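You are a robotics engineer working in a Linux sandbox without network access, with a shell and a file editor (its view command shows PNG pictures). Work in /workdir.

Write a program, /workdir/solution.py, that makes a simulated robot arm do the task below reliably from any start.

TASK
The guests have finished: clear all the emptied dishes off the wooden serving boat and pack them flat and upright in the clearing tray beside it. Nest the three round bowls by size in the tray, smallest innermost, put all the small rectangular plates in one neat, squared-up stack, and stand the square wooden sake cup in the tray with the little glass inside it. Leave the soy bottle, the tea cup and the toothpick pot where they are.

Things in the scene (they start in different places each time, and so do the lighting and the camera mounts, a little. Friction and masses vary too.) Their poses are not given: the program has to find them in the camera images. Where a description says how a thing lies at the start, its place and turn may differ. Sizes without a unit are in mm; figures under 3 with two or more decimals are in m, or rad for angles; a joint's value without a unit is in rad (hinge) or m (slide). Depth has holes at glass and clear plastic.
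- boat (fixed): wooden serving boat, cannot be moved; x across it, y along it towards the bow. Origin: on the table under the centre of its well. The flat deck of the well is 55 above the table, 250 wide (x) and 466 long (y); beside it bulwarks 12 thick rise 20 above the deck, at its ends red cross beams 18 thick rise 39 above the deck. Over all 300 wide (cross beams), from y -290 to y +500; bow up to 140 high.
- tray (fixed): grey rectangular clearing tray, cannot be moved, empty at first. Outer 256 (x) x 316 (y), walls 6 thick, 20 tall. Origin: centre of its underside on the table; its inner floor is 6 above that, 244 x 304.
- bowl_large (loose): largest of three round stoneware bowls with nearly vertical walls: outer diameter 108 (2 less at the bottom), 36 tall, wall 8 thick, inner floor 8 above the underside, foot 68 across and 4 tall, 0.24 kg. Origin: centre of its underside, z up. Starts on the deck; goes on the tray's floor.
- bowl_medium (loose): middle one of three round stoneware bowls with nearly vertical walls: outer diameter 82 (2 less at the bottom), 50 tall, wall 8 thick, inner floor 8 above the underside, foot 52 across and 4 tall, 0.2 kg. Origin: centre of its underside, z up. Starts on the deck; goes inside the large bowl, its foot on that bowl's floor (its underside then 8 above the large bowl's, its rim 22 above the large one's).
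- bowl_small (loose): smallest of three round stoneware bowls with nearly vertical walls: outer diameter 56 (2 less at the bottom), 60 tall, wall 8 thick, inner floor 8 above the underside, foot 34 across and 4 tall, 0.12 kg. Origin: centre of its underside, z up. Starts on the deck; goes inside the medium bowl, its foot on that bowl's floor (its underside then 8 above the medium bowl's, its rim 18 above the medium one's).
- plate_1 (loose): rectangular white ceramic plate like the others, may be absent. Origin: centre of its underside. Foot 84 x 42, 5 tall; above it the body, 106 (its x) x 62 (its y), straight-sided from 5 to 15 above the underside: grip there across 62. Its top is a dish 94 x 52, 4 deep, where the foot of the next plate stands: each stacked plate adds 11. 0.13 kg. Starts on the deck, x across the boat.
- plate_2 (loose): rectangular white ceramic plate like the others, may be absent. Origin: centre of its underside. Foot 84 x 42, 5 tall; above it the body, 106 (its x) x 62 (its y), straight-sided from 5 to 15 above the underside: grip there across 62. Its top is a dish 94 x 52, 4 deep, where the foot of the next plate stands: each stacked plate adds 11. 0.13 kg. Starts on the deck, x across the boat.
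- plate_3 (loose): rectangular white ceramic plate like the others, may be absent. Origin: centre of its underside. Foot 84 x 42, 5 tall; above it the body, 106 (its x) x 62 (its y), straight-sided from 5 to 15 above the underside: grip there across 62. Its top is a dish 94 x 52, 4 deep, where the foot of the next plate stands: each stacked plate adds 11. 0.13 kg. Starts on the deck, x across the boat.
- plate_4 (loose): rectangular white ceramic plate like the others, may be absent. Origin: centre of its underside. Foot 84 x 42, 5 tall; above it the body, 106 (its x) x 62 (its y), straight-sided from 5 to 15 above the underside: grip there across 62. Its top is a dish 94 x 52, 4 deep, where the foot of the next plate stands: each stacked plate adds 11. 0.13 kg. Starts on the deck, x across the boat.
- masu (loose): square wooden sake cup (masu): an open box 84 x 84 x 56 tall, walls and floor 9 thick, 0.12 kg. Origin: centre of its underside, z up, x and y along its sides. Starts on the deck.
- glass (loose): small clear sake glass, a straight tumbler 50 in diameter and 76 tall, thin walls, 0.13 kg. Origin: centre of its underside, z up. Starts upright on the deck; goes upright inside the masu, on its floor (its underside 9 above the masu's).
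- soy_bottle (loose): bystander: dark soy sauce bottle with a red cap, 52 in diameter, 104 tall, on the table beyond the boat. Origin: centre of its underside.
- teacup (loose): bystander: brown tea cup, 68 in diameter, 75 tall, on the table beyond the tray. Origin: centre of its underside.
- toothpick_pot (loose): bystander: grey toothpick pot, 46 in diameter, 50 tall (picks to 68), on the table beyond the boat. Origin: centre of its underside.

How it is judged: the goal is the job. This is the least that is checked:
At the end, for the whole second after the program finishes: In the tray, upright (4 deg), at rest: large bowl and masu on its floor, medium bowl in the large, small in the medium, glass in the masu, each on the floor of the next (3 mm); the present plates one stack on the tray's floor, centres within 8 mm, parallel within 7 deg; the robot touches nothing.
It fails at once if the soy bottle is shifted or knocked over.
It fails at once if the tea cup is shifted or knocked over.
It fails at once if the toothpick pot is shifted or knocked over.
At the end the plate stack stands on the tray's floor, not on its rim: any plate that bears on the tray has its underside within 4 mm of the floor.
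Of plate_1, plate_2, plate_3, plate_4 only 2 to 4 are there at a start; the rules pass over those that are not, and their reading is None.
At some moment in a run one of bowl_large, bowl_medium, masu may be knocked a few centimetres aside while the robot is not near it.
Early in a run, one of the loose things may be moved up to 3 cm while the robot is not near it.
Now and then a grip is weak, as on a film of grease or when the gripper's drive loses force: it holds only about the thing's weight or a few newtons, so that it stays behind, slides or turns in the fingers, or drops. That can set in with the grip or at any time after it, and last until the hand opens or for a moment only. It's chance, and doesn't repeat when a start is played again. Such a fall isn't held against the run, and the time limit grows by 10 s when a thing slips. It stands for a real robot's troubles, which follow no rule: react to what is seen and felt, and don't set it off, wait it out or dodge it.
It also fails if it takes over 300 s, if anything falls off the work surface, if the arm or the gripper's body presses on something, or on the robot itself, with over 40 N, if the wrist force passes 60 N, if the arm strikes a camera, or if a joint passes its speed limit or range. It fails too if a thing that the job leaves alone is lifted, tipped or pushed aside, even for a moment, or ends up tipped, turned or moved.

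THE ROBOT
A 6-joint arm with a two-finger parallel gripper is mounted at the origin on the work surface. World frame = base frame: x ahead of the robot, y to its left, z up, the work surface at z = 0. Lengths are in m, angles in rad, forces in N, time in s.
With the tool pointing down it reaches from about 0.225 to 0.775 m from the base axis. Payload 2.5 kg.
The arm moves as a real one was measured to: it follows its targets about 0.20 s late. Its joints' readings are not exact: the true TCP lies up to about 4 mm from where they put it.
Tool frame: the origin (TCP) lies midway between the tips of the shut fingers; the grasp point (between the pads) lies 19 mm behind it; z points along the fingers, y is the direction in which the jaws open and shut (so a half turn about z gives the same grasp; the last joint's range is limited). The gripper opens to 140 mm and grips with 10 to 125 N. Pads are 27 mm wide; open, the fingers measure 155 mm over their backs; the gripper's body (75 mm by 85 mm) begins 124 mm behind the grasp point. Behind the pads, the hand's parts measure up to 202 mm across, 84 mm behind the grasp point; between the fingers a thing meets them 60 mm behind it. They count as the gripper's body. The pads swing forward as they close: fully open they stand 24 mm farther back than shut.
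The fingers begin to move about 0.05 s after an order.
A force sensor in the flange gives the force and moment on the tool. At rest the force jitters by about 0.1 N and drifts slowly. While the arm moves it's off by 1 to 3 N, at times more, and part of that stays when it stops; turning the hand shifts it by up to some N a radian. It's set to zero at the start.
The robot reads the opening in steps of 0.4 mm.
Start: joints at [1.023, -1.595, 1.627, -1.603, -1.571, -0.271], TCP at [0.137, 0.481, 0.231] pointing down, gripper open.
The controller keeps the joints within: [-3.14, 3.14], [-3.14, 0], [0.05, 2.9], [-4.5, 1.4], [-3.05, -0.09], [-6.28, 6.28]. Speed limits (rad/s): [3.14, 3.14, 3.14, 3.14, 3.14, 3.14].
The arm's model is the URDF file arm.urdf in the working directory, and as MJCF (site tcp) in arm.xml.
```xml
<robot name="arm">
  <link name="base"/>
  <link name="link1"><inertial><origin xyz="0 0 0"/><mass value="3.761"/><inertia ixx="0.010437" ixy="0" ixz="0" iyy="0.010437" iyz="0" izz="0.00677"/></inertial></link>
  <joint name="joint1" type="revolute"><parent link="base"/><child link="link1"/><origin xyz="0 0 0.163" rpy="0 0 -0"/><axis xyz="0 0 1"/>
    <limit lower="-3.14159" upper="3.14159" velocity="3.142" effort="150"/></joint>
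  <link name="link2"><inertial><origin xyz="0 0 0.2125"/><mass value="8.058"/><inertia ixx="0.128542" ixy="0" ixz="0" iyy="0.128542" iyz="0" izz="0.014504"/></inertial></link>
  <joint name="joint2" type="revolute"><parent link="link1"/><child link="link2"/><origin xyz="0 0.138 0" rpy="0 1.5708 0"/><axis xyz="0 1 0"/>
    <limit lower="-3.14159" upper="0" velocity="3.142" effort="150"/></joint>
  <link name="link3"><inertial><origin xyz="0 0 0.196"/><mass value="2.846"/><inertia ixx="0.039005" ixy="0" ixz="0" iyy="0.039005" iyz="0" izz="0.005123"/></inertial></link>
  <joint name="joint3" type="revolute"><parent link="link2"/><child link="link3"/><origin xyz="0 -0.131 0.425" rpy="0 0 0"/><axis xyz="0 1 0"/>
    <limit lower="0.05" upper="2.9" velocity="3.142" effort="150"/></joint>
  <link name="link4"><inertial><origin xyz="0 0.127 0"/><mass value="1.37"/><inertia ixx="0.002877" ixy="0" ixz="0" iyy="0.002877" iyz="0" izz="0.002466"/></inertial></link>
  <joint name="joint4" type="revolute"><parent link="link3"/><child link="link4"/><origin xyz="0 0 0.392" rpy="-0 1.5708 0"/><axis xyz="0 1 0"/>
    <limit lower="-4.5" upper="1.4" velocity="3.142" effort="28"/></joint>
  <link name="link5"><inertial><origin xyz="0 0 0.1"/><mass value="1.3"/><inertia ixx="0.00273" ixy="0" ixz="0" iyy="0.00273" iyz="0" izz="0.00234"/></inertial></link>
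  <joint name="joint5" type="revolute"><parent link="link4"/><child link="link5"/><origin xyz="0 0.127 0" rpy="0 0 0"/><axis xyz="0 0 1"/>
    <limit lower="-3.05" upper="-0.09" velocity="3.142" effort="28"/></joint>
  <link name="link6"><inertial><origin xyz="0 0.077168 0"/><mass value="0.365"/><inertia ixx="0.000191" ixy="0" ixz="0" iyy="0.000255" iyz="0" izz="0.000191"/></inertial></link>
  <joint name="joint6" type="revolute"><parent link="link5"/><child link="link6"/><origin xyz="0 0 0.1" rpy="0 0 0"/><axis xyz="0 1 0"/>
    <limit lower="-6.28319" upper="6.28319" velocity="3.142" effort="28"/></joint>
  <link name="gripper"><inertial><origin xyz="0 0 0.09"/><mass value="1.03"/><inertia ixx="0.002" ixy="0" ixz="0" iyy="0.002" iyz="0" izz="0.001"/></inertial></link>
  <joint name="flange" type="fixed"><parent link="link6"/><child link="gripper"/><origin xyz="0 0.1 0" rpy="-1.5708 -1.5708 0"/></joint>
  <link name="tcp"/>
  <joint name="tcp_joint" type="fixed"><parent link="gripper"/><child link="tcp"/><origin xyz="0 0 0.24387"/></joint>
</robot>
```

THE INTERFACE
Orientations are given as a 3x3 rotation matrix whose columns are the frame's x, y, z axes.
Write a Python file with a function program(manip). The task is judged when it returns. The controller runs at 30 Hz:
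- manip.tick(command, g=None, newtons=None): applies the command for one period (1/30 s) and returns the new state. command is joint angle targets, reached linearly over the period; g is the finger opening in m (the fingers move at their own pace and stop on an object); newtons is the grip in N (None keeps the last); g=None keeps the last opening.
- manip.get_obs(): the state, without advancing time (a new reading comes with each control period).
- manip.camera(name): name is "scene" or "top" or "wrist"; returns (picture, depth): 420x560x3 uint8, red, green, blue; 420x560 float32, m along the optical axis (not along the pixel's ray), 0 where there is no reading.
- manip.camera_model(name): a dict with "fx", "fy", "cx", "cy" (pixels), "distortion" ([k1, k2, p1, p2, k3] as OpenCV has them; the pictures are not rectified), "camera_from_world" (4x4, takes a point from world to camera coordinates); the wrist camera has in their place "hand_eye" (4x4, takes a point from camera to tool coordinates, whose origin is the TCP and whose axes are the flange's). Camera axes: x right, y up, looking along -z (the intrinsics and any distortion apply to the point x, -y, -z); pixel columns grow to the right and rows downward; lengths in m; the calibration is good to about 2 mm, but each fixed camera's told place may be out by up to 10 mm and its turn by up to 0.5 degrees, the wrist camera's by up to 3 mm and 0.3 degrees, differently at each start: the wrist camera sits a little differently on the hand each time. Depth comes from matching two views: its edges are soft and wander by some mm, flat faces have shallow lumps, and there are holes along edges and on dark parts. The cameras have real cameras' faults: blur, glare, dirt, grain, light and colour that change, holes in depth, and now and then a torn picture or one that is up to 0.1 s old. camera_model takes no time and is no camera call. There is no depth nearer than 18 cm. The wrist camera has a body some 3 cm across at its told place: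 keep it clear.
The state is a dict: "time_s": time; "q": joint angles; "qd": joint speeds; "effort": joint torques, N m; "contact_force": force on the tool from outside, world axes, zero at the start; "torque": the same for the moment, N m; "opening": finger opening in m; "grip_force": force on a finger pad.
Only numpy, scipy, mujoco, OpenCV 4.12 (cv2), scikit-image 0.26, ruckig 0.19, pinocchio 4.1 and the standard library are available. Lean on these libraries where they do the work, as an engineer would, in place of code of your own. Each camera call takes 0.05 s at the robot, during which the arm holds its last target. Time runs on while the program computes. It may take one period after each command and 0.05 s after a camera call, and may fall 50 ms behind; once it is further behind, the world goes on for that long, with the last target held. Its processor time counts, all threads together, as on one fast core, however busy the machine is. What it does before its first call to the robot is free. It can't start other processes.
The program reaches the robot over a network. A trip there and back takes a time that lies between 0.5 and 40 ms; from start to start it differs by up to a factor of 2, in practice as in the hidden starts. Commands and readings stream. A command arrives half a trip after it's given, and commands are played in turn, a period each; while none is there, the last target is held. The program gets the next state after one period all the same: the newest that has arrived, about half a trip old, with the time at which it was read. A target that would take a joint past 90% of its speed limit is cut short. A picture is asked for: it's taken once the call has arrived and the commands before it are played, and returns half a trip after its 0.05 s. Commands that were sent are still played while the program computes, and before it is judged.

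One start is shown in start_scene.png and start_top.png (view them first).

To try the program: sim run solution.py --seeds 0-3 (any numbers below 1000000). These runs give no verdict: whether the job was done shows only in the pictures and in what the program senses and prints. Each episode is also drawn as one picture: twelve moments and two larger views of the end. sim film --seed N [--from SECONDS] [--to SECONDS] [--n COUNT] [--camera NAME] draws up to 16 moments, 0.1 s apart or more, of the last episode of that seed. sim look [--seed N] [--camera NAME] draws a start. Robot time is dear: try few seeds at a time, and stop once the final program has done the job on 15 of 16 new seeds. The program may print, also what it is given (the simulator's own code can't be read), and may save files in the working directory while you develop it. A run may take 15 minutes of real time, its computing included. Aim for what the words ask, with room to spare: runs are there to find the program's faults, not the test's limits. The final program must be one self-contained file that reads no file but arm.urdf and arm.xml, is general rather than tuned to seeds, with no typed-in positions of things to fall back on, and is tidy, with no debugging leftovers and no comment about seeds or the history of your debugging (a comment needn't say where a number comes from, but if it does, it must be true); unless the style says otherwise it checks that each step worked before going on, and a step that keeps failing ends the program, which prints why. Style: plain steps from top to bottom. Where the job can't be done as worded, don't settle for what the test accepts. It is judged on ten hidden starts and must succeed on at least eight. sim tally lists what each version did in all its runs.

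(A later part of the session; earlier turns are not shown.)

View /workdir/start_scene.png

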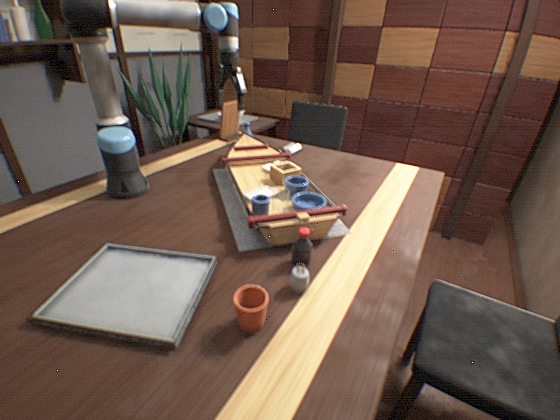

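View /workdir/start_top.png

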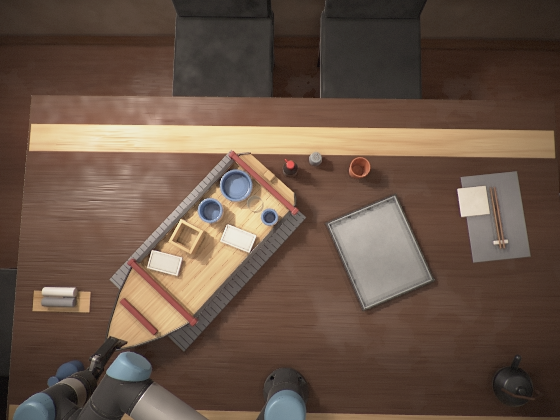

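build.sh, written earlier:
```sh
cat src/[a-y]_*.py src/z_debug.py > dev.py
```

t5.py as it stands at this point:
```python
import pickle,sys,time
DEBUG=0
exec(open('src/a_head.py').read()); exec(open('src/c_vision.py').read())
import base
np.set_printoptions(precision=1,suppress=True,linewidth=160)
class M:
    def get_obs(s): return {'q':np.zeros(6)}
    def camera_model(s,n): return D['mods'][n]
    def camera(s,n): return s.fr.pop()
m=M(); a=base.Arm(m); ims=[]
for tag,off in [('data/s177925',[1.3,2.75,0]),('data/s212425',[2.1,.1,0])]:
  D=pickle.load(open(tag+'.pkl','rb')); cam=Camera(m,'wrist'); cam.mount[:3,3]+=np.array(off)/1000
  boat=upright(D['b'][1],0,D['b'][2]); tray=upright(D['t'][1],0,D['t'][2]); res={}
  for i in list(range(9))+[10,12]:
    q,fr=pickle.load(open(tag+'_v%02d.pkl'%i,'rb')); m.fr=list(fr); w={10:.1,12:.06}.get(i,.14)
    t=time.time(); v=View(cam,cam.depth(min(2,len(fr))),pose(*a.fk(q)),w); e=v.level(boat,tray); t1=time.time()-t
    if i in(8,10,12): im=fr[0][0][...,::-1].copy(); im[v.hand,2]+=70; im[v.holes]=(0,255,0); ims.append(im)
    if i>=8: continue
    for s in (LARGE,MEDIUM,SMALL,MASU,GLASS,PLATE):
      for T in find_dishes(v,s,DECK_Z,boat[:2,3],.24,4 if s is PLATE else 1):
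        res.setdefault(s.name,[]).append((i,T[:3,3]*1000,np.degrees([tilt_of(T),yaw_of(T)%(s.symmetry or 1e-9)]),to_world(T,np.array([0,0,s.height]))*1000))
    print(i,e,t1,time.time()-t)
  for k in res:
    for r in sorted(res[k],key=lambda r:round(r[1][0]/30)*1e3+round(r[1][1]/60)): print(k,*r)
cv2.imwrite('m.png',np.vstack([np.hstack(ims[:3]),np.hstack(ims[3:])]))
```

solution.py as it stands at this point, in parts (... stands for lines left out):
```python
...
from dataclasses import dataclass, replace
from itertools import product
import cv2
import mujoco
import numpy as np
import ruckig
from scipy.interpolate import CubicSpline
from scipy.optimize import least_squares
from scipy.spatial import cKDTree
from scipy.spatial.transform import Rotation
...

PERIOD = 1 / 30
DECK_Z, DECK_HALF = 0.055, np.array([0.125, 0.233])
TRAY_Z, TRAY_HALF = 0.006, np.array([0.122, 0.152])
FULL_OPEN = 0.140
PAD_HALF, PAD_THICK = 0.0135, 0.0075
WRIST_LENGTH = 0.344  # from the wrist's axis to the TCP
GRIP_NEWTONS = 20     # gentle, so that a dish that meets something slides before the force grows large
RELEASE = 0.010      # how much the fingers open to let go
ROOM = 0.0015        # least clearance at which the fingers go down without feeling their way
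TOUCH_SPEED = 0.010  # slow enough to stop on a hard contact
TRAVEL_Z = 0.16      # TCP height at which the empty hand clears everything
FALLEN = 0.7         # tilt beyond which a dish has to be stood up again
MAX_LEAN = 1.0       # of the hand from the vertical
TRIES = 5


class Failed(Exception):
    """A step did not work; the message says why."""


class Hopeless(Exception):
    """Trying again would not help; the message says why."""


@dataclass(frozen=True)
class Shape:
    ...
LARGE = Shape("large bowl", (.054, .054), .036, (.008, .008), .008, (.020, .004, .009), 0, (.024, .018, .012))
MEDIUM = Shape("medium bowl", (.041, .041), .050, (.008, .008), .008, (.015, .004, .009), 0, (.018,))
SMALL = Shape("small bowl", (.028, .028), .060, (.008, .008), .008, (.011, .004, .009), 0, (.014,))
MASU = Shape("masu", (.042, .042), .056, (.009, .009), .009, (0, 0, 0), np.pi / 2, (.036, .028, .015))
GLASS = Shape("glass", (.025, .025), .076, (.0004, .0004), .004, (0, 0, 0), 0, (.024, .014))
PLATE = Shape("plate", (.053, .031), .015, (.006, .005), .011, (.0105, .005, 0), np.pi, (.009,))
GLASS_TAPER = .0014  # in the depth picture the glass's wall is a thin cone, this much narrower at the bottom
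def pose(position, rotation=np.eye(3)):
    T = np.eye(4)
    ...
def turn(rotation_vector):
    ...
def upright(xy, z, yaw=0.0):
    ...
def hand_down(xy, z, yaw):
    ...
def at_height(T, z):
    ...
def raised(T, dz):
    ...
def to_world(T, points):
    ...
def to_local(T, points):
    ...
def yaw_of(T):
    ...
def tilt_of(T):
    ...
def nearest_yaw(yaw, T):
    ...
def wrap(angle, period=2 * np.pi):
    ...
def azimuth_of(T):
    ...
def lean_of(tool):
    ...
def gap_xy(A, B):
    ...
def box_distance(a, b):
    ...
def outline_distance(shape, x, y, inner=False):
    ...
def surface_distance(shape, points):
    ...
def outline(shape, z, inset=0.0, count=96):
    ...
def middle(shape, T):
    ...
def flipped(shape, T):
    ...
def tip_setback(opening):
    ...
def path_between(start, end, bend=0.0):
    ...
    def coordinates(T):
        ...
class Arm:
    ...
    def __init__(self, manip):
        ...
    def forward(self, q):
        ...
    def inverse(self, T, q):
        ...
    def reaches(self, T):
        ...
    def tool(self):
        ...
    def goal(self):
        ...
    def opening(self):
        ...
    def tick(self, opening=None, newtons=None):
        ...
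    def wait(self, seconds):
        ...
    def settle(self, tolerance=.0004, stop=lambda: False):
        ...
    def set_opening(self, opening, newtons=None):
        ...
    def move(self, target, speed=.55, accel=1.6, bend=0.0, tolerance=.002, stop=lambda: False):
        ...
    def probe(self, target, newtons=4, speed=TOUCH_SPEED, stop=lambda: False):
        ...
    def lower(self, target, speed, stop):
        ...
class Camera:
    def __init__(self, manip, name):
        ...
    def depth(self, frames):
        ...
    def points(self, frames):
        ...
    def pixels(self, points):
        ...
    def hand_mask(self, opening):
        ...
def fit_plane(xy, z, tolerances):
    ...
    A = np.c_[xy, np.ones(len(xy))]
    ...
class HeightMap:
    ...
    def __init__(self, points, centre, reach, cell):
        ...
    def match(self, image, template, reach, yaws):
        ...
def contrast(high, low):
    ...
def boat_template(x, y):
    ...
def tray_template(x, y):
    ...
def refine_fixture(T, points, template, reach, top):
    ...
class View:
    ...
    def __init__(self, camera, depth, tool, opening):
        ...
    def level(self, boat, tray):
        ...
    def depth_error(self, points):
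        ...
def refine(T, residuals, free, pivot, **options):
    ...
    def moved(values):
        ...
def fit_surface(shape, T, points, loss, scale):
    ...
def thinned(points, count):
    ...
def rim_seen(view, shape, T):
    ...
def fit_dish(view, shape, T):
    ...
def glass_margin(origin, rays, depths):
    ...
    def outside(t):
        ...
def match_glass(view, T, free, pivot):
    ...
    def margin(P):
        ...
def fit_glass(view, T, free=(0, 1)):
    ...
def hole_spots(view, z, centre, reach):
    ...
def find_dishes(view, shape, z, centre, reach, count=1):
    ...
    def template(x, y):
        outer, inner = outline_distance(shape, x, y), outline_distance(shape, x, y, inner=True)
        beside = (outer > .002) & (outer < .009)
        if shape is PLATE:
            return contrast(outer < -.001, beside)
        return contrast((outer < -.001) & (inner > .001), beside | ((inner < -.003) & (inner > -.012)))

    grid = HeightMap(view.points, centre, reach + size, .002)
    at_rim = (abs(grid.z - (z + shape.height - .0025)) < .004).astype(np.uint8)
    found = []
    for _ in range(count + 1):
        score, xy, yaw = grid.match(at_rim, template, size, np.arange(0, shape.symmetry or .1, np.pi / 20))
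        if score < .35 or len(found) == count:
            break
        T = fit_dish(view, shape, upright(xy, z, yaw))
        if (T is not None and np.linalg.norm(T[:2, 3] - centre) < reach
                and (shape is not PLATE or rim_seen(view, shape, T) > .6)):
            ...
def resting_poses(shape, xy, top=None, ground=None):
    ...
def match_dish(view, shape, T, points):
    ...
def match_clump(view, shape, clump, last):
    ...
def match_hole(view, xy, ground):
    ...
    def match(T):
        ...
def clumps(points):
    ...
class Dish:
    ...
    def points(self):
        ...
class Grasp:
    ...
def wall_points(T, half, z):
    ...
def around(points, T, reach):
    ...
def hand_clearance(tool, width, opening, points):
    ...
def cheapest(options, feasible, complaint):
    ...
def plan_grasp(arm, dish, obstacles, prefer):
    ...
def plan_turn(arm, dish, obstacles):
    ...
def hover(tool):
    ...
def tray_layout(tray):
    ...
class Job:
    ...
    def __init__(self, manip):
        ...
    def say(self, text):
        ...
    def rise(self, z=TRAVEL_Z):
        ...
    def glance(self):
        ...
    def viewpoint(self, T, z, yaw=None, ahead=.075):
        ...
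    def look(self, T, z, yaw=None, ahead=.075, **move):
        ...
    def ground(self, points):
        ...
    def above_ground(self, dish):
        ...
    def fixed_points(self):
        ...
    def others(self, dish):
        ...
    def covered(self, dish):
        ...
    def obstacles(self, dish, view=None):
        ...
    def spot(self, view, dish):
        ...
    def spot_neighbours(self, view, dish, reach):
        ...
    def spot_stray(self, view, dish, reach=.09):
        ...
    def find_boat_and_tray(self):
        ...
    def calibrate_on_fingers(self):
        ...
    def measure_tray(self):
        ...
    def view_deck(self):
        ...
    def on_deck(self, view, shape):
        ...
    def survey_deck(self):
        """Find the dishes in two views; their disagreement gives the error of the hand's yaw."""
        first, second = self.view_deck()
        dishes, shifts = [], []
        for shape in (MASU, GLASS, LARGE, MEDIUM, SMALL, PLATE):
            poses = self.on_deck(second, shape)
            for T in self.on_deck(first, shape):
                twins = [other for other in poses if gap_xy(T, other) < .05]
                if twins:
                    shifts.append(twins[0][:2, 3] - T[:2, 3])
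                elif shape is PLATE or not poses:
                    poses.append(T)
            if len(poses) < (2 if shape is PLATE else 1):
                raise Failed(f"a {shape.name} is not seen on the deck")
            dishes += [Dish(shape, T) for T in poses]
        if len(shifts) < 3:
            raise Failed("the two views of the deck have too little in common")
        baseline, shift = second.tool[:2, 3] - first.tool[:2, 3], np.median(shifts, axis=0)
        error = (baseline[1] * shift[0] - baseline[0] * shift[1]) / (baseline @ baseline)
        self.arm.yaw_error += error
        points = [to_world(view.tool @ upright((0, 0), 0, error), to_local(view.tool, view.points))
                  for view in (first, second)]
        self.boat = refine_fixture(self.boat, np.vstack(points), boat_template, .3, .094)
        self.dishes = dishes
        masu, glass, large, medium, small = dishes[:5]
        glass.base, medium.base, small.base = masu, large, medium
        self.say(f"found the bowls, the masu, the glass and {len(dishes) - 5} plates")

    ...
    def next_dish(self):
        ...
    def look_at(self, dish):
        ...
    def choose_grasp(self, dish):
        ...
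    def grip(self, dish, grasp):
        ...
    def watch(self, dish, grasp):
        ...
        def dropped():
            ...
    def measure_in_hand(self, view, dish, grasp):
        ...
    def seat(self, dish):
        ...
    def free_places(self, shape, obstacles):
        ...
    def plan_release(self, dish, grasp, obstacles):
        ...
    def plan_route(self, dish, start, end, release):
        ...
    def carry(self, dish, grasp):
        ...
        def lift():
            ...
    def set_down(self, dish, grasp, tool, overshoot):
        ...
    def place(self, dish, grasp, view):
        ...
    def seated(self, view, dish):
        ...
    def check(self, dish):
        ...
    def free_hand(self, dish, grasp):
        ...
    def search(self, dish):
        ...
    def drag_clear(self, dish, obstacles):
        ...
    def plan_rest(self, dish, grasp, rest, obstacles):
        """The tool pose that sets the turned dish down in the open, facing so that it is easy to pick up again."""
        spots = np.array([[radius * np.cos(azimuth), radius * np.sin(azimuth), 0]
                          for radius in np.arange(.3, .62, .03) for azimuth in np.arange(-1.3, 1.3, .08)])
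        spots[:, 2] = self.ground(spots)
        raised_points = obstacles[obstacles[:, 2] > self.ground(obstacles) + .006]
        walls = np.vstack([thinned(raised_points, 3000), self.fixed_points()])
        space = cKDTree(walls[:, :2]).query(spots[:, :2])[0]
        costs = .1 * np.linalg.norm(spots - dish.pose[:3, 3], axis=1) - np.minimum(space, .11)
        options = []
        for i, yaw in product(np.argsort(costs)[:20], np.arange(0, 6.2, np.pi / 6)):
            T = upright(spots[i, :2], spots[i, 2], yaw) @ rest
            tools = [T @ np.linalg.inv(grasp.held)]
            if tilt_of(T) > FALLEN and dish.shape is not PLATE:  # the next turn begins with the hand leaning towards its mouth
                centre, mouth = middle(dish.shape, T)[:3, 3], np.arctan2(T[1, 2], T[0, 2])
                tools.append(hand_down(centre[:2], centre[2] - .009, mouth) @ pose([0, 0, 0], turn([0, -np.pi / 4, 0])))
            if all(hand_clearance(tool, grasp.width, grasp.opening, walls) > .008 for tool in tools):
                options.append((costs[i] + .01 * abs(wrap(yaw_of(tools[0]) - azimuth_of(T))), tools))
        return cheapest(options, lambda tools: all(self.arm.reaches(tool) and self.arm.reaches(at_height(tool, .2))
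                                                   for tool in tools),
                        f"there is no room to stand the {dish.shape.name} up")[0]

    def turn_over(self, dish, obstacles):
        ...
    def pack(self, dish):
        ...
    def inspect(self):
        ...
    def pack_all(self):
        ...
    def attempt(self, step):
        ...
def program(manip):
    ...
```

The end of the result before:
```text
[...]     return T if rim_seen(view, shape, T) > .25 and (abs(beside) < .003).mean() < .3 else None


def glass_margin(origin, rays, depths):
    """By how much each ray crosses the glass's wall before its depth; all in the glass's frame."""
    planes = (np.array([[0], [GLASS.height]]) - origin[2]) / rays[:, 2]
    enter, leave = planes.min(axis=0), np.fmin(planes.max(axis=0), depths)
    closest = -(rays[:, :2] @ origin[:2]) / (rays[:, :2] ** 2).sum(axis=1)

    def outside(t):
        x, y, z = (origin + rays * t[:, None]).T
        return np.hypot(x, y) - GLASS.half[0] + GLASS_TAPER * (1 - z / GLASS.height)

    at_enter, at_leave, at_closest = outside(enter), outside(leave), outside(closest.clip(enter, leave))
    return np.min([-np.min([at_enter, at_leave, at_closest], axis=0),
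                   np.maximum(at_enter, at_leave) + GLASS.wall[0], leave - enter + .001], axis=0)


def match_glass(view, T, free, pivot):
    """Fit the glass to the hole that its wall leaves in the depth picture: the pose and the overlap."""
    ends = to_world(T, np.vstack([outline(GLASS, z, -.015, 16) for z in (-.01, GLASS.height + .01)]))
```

```bash
cd /workdir; ls src; python3 - <<'E'
exec(open('ed.py').read())
between('src/a_head.py',"GRIP_NEWTONS =","\n\nclass Failed",'''GRIP_NEWTONS = 20     # gentle, so that a dish that meets something slides before the force grows large
RELEASE = 0.010       # how much the fingers open to let go
ROOM = 0.0015         # least clearance at which the fingers go down without feeling their way
TOUCH_SPEED = 0.010   # slow enough to stop on a hard contact
TRAVEL_Z = 0.16       # TCP height at which the empty hand clears everything
FALLEN = 0.7          # tilt beyond which a dish has to be stood up again
MAX_LEAN = 1.0        # of the hand from the vertical
TRIES = 5             # per dish
''')
sub('src/e_job.py',"                tools.append(hand_down(centre[:2], centre[2] - .009, mouth) @ pose([0, 0, 0], turn([0, -np.pi / 4, 0])))",
"                lean = pose([0, 0, 0], turn([0, -np.pi / 4, 0]))\n                tools.append(hand_down(centre[:2], centre[2] - .009, mouth) @ lean)")
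E
sh build.sh; grep -nE 'DEBUG|sab|LOG' solution.py; sim run solution.py --seeds 100-107 > f1.txt; cat > b2.sh <<'E'
grep -v drawn $1 | awk '/packed the/ {printf "%s ", $1; next} /printed:/{next} {print}'
E
sh b2.sh f1.txt
```

```text
a_head.py
b_arm.py
c_vision.py
d_plan.py
e_job.py
z_debug.py
seed 100: ran (186.72 s, 15.17 s of it while the program computed)
  peaks (forces smoothed over 0.04 s; joint_speed as a share of its limit): {'wrist_N': 20.62, 'joint_speed': 0.53}
      12.7 s  found the bowls, the masu, the glass and 5 plates
32.1 50.6 67.1 85.2 101.4 117.9 134.4 151.2      154.2 s  the plate is not where it was
     163.2 s  the plate is nowhere to be seen
     165.1 s  the plate is not where it was
     174.2 s  the plate is nowhere to be seen
     176.1 s  the plate is not where it was
     185.2 s  the plate is nowhere to be seen
     185.2 s  stopped: pack_all keeps failing
seed 101: ran (147.24 s, 8.85 s of it while the program computed)
  peaks (forces smoothed over 0.04 s; joint_speed as a share of its limit): {'wrist_N': 28.47, 'joint_speed': 0.68}
      13.3 s  found the bowls, the masu, the glass and 2 plates
32.0 51.0 67.7 86.8 103.4 119.9 137.3      144.8 s  all the dishes are packed
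seed 102: ran (137.22 s, 10.33 s of it while the program computed)
  peaks (forces smoothed over 0.04 s; joint_speed as a share of its limit): {'wrist_N': 29.42, 'joint_speed': 0.65}
      12.1 s  found the bowls, the masu, the glass and 2 plates
32.0 48.7 64.7 81.8 97.6 112.7 128.6      135.1 s  all the dishes are packed
seed 103: ran (158.94 s, 8.58 s of it while the program computed)
  peaks (forces smoothed over 0.04 s; joint_speed as a share of its limit): {'wrist_N': 14.07, 'joint_speed': 0.67}
      12.5 s  found the bowls, the masu, the glass and 3 plates
29.4 46.9 62.0 79.1 94.6 109.6 125.7      128.0 s  the plate is not where it was
     136.6 s  the plate is nowhere to be seen
     138.4 s  the plate is not where it was
     147.1 s  the plate is nowhere to be seen
     148.8 s  the plate is not where it was
     157.5 s  the plate is nowhere to be seen
     157.5 s  stopped: pack_all keeps failing
seed 104: ran (133.32 s, 8.28 s of it while the program computed)
  peaks (forces smoothed over 0.04 s; joint_speed as a share of its limit): {'wrist_N': 20.07, 'joint_speed': 0.67}
      12.1 s  found the bowls, the masu, the glass and 2 plates
30.2 47.4 62.8 78.5 93.5 109.1 125.1      131.2 s  all the dishes are packed
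seed 105: ran (144.05 s, 8.86 s of it while the program computed)
  peaks (forces smoothed over 0.04 s; joint_speed as a share of its limit): {'wrist_N': 29.21, 'joint_speed': 0.44}
      12.8 s  found the bowls, the masu, the glass and 2 plates
32.5 50.6 66.6 83.8 100.4 117.2 134.4      141.9 s  all the dishes are packed
seed 106: ran (177.81 s, 13.74 s of it while the program computed)
  peaks (forces smoothed over 0.04 s; joint_speed as a share of its limit): {'wrist_N': 21.86, 'joint_speed': 0.63}
      13.0 s  found the bowls, the masu, the glass and 3 plates
32.6       39.1 s  the glass slipped out of the fingers
58.4 75.0       81.4 s  the medium bowl has moved in the fingers
102.0 118.7 135.6 152.2 168.4      175.5 s  all the dishes are packed
seed 107: ran (180.77 s, 14.53 s of it while the program computed)
  peaks (forces smoothed over 0.04 s; joint_speed as a share of its limit): {'wrist_N': 29.69, 'joint_speed': 0.69}
      12.0 s  found the bowls, the masu, the glass and 4 plates
31.3 49.7 65.6 82.5 98.3 114.9      121.6 s  the plate slipped out of the fingers
140.0 155.6 171.9      178.6 s  all the dishes are packed
8 run
```

```bash
cd /workdir; sim film --seed 106 --from 79.5 --to 84 --n 9 --camera wrist; (cat dev.py; cat <<'E'
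def program(manip):
    job = Job(manip); job.find_boat_and_tray(); job.calibrate_on_fingers(); job.measure_tray(); job.survey_deck()
    for d in job.dishes: print(d.shape.name, d.pose[:3,3].round(4), np.degrees(tilt_of(d.pose)).round(1))
    save_log(job)
E
) > drop.py; sim run drop.py --seeds 100,103 | grep -v drawn; ls -t pics | head -4
```

```text
picture: /workdir/pics/part_4_106.png
seed 100: ran (17.06 s, 4.33 s of it while the program computed)
  peaks (forces smoothed over 0.04 s; joint_speed as a share of its limit): {'wrist_N': 19.85, 'joint_speed': 0.35}
  printed:
    0.07369142025709152 0.007197510916739702 [0.5125 0.1825] [ 0.4175 -0.4075]
    touch 5.7163969994600966e-05 0.0019470235554068847 [ 0.4245 -0.3905]
    yaw 0.683341519441391 6
      12.5 s  found the bowls, the masu, the glass and 4 plates
    masu [0.4022 0.331  0.055 ] 0.1
    glass [0.5717 0.0319 0.055 ] 0.0
    large bowl [0.4872 0.3856 0.055 ] 0.1
    medium bowl [0.5419 0.2797 0.0548] 0.1
    small bowl [0.5157 0.0043 0.0549] 0.3
    plate [0.5994 0.178  0.0553] 0.1
    plate [0.4858 0.1182 0.0553] 0.2
    plate [0.4322 0.22   0.0553] 0.1
    plate [0.6548 0.0737 0.0553] 0.1
    saved data/r511_390
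seed 103: ran (16.78 s, 4.17 s of it while the program computed)
  peaks (forces smoothed over 0.04 s; joint_speed as a share of its limit): {'wrist_N': 13.58, 'joint_speed': 0.64}
  printed:
    0.0800292044878006 0.0075295488350093365 [0.5125 0.1375] [ 0.5875 -0.3825]
    touch 0.0007806773249437139 0.002669830369223419 [ 0.5845 -0.3955]
    yaw 0.7628966413672144 5
      12.4 s  found the bowls, the masu, the glass and 2 plates
    masu [0.6889 0.0625 0.0551] 0.1
    glass [0.5977 0.0057 0.055 ] 0.0
    large bowl [0.4241 0.1191 0.0549] 0.1
    medium bowl [0.4377 0.252  0.0549] 0.1
    small bowl [ 0.589 -0.059  0.055] 0.1
    plate [0.5171 0.0352 0.0553] 0.2
    plate [0.5948 0.135  0.0553] 0.1
    saved data/r511_395
2 run
film_45_103.png
film_45_100.png
part_4_106.png
film_43_107.png
```

```bash
cd /workdir; cat > t18.py <<'E'
exec(open('off.py').read())
np.set_printoptions(precision=3); ims=[]
of=fit_dish
def fit_dish(v,s,T):
    R=of(v,s,T)
    if s is PLATE: print('   cand',T[:2,3],None if R is None else (R[:3,3],np.degrees(tilt_of(R)).round(1),rim_seen(v,s,R), (abs(v.depth_error(to_world(R,outline(s,.011,.015))))<.002).mean()))
    return R
for tag in ('r511_390','r511_395'):
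    V=load(tag)
    for i in (1,2):
        w=mk(V[i]); w.level(job.boat,job.tray); print(tag,i); job.on_deck(w,PLATE); ims.append(show(w))
cv2.imwrite('m.png',np.vstack([np.hstack(ims[:2]),np.hstack(ims[2:])]))
E
python3 t18.py
```

View /workdir/m.png

View /workdir/pics/part_4_106.png

```text
r511_390 1
   cand [0.598 0.178] (array([0.597, 0.177, 0.055]), np.float64(0.1), np.float64(0.9895833333333334), np.float64(1.0))
   cand [0.656 0.074] (array([0.655, 0.074, 0.055]), np.float64(0.1), np.float64(1.0), np.float64(1.0))
   cand [0.482 0.118] (array([0.483, 0.118, 0.055]), np.float64(0.1), np.float64(0.9791666666666666), np.float64(1.0))
   cand [0.43 0.22] (array([0.43 , 0.219, 0.055]), np.float64(0.1), np.float64(0.9895833333333334), np.float64(1.0))
r511_390 2
   cand [0.6   0.178] (array([0.599, 0.178, 0.055]), np.float64(0.1), np.float64(0.9375), np.float64(1.0))
   cand [0.486 0.118] (array([0.486, 0.118, 0.055]), np.float64(0.2), np.float64(0.9791666666666666), np.float64(1.0))
   cand [0.432 0.22 ] (array([0.432, 0.22 , 0.055]), np.float64(0.2), np.float64(1.0), np.float64(1.0))
   cand [0.654 0.076] (array([0.657, 0.075, 0.055]), np.float64(0.4), np.float64(0.5833333333333334), np.float64(0.8645833333333334))
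   cand [0.386 0.322] None
r511_395 1
   cand [0.514 0.033] (array([0.514, 0.034, 0.055]), np.float64(0.1), np.float64(0.9895833333333334), np.float64(1.0))
   cand [0.592 0.133] (array([0.593, 0.134, 0.055]), np.float64(0.1), np.float64(1.0), np.float64(1.0))
   cand [0.7   0.079] (array([0.702, 0.079, 0.055]), np.float64(4.7), np.float64(0.5416666666666666), np.float64(0.53125))
r511_395 2
   cand [0.518 0.035] (array([0.517, 0.035, 0.055]), np.float64(0.2), np.float64(0.8125), np.float64(1.0))
   cand [0.596 0.135] (array([0.595, 0.135, 0.055]), np.float64(0.1), np.float64(0.9895833333333334), np.float64(1.0))
```

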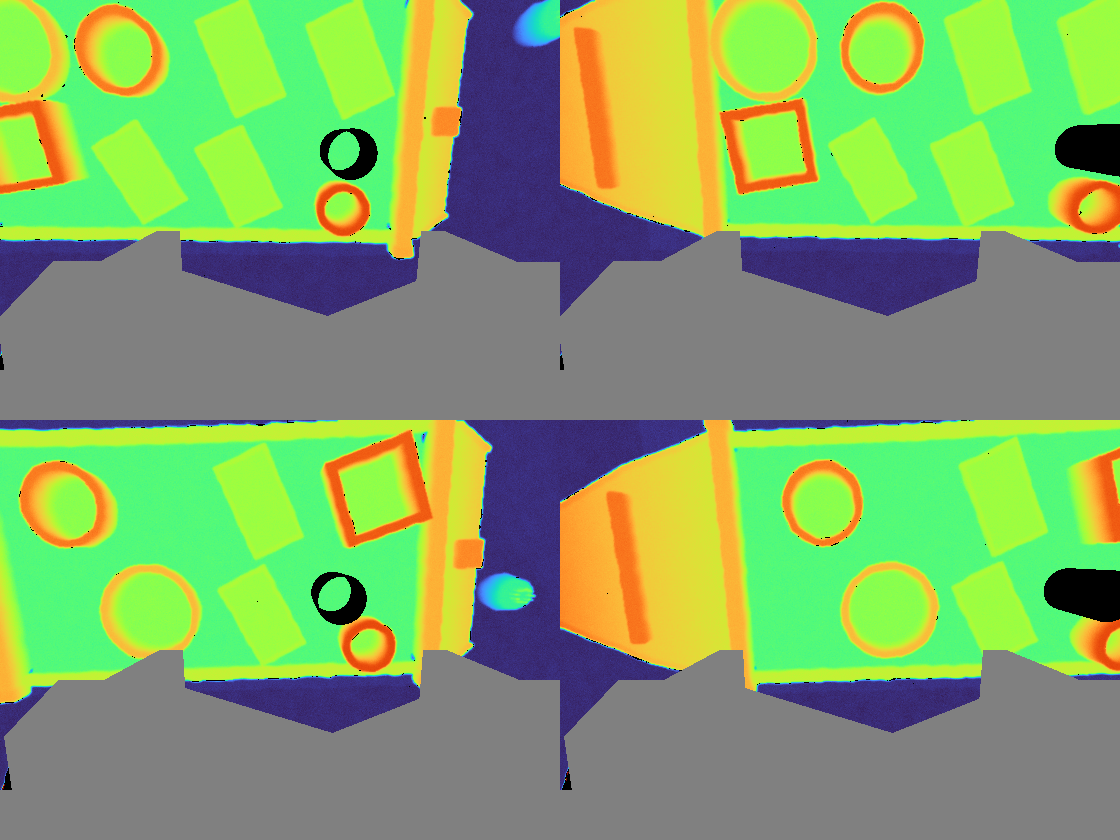

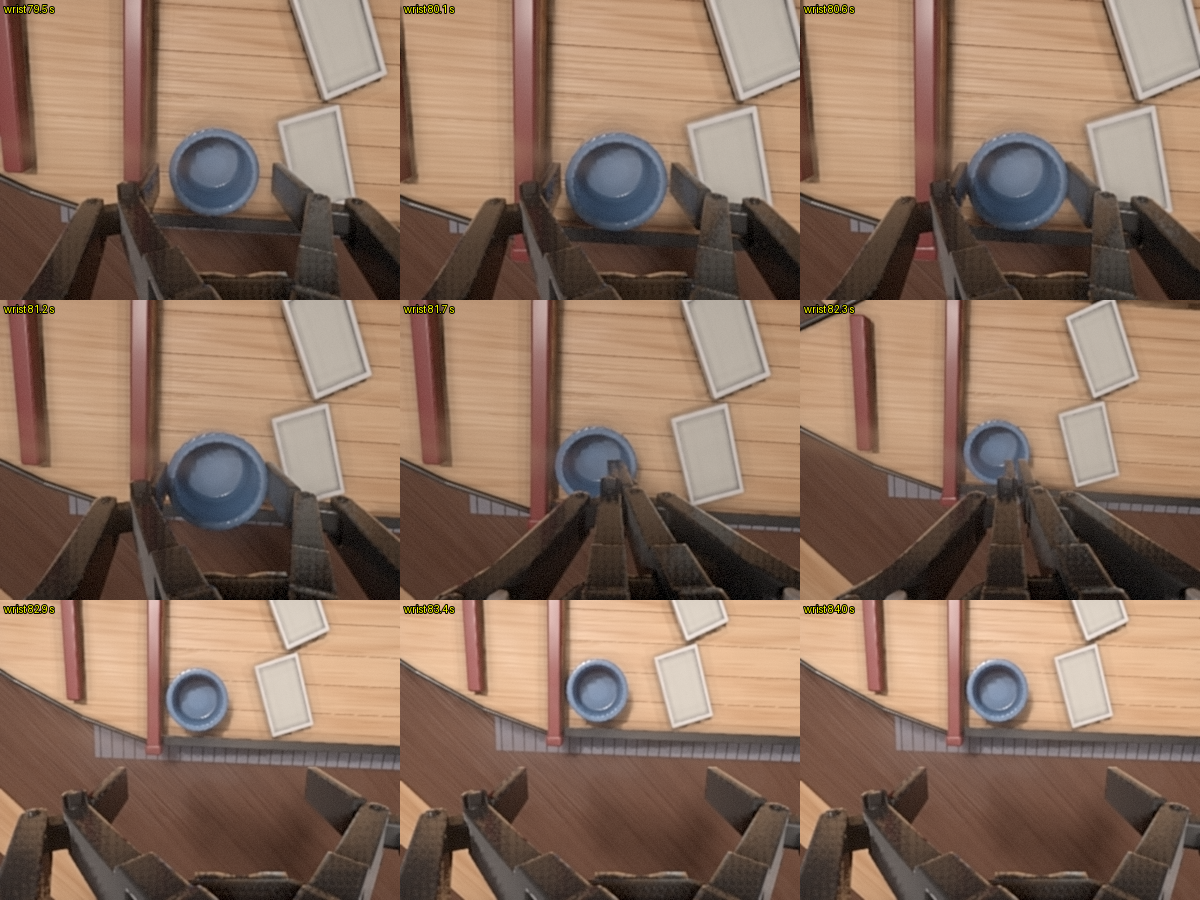

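```bash
cd /workdir; python3 - <<'E'
exec(open('ed.py').read())
sub('src/c_vision.py',"(shape is not PLATE or rim_seen(view, shape, T) > .6)","(shape is not PLATE or plate_seen(view, T))",
"def fit_dish(",'''def plate_seen(view, T):
    """Whether a level plate is in plain view at T; the floor of another dish lies at nearly the same height."""
    error = view.depth_error(to_world(T, outline(PLATE, PLATE.floor, .013)))
    return tilt_of(T) < .06 and rim_seen(view, PLATE, T) > .6 and (abs(error) < .002).mean() > .75


def fit_dish(''')
sub('src/e_job.py',"            if len(poses) < (2","            poses = [T for T in poses if all(gap_xy(T, dish.pose) > .04 for dish in dishes)]\n            if len(poses) < (2")
E
sh build.sh; sed -i 's/job.on_deck(w,PLATE);/print(len(job.on_deck(w,PLATE)));/' t18.py; python3 t18.py | grep -v cand; sim run solution.py --seeds 200-207 > f2.txt; sh b2.sh f2.txt
```

```text
r511_390 1
4
r511_390 2
3
r511_395 1
2
r511_395 2
2
seed 200: ran (162.07 s, 12.55 s of it while the program computed)
  peaks (forces smoothed over 0.04 s; joint_speed as a share of its limit): {'wrist_N': 19.49, 'joint_speed': 0.42}
      12.6 s  found the bowls, the masu, the glass and 3 plates
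33.9 52.4 68.5 86.4 102.9 119.6 136.0 152.5      159.7 s  all the dishes are packed
seed 201: ran (153.85 s, 11.12 s of it while the program computed)
  peaks (forces smoothed over 0.04 s; joint_speed as a share of its limit): {'wrist_N': 21.05, 'joint_speed': 0.6}
      12.0 s  found the bowls, the masu, the glass and 3 plates
31.1 48.7 64.0 80.8 96.2 112.4 128.3 144.9      151.6 s  all the dishes are packed
seed 202: ran (140.37 s, 9.88 s of it while the program computed)
  peaks (forces smoothed over 0.04 s; joint_speed as a share of its limit): {'wrist_N': 21.35, 'joint_speed': 0.45}
      12.8 s  found the bowls, the masu, the glass and 2 plates
32.4 50.3 66.7 83.9 99.6 115.4 131.2      138.0 s  all the dishes are packed
seed 203: ran (161.29 s, 12.32 s of it while the program computed)
  peaks (forces smoothed over 0.04 s; joint_speed as a share of its limit): {'wrist_N': 32.16, 'joint_speed': 0.56}
      12.7 s  found the bowls, the masu, the glass and 3 plates
33.9 51.4 67.2 85.9 101.8 118.2 135.3 151.7      158.9 s  all the dishes are packed
seed 204: ran (158.53 s, 12.35 s of it while the program computed)
  peaks (forces smoothed over 0.04 s; joint_speed as a share of its limit): {'wrist_N': 22.05, 'joint_speed': 0.67}
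      12.4 s  found the bowls, the masu, the glass and 3 plates
31.5 49.9 67.0 85.5 101.3 117.3 133.8 149.5      156.2 s  all the dishes are packed
seed 205: ran (172.64 s, 13.13 s of it while the program computed)
  peaks (forces smoothed over 0.04 s; joint_speed as a share of its limit): {'wrist_N': 27.73, 'joint_speed': 0.68}
      12.7 s  found the bowls, the masu, the glass and 4 plates
31.8 49.7 66.0 83.5 99.2 114.6 132.1 148.6 163.9      170.6 s  all the dishes are packed
seed 206: ran (178.07 s, 15.14 s of it while the program computed)
  peaks (forces smoothed over 0.04 s; joint_speed as a share of its limit): {'wrist_N': 15.72, 'joint_speed': 0.65}
      12.5 s  found the bowls, the masu, the glass and 4 plates
      21.9 s  the masu slipped out of the fingers
39.8 56.6 72.0 89.2 105.5 120.4 137.4 153.7 169.2      175.9 s  all the dishes are packed
seed 207: ran (134.89 s, 9.05 s of it while the program computed)
  peaks (forces smoothed over 0.04 s; joint_speed as a share of its limit): {'wrist_N': 18.17, 'joint_speed': 0.63}
      12.4 s  found the bowls, the masu, the glass and 2 plates
30.3 47.2 63.0 79.7 95.0 110.8 125.9      132.5 s  all the dishes are packed
8 run
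```

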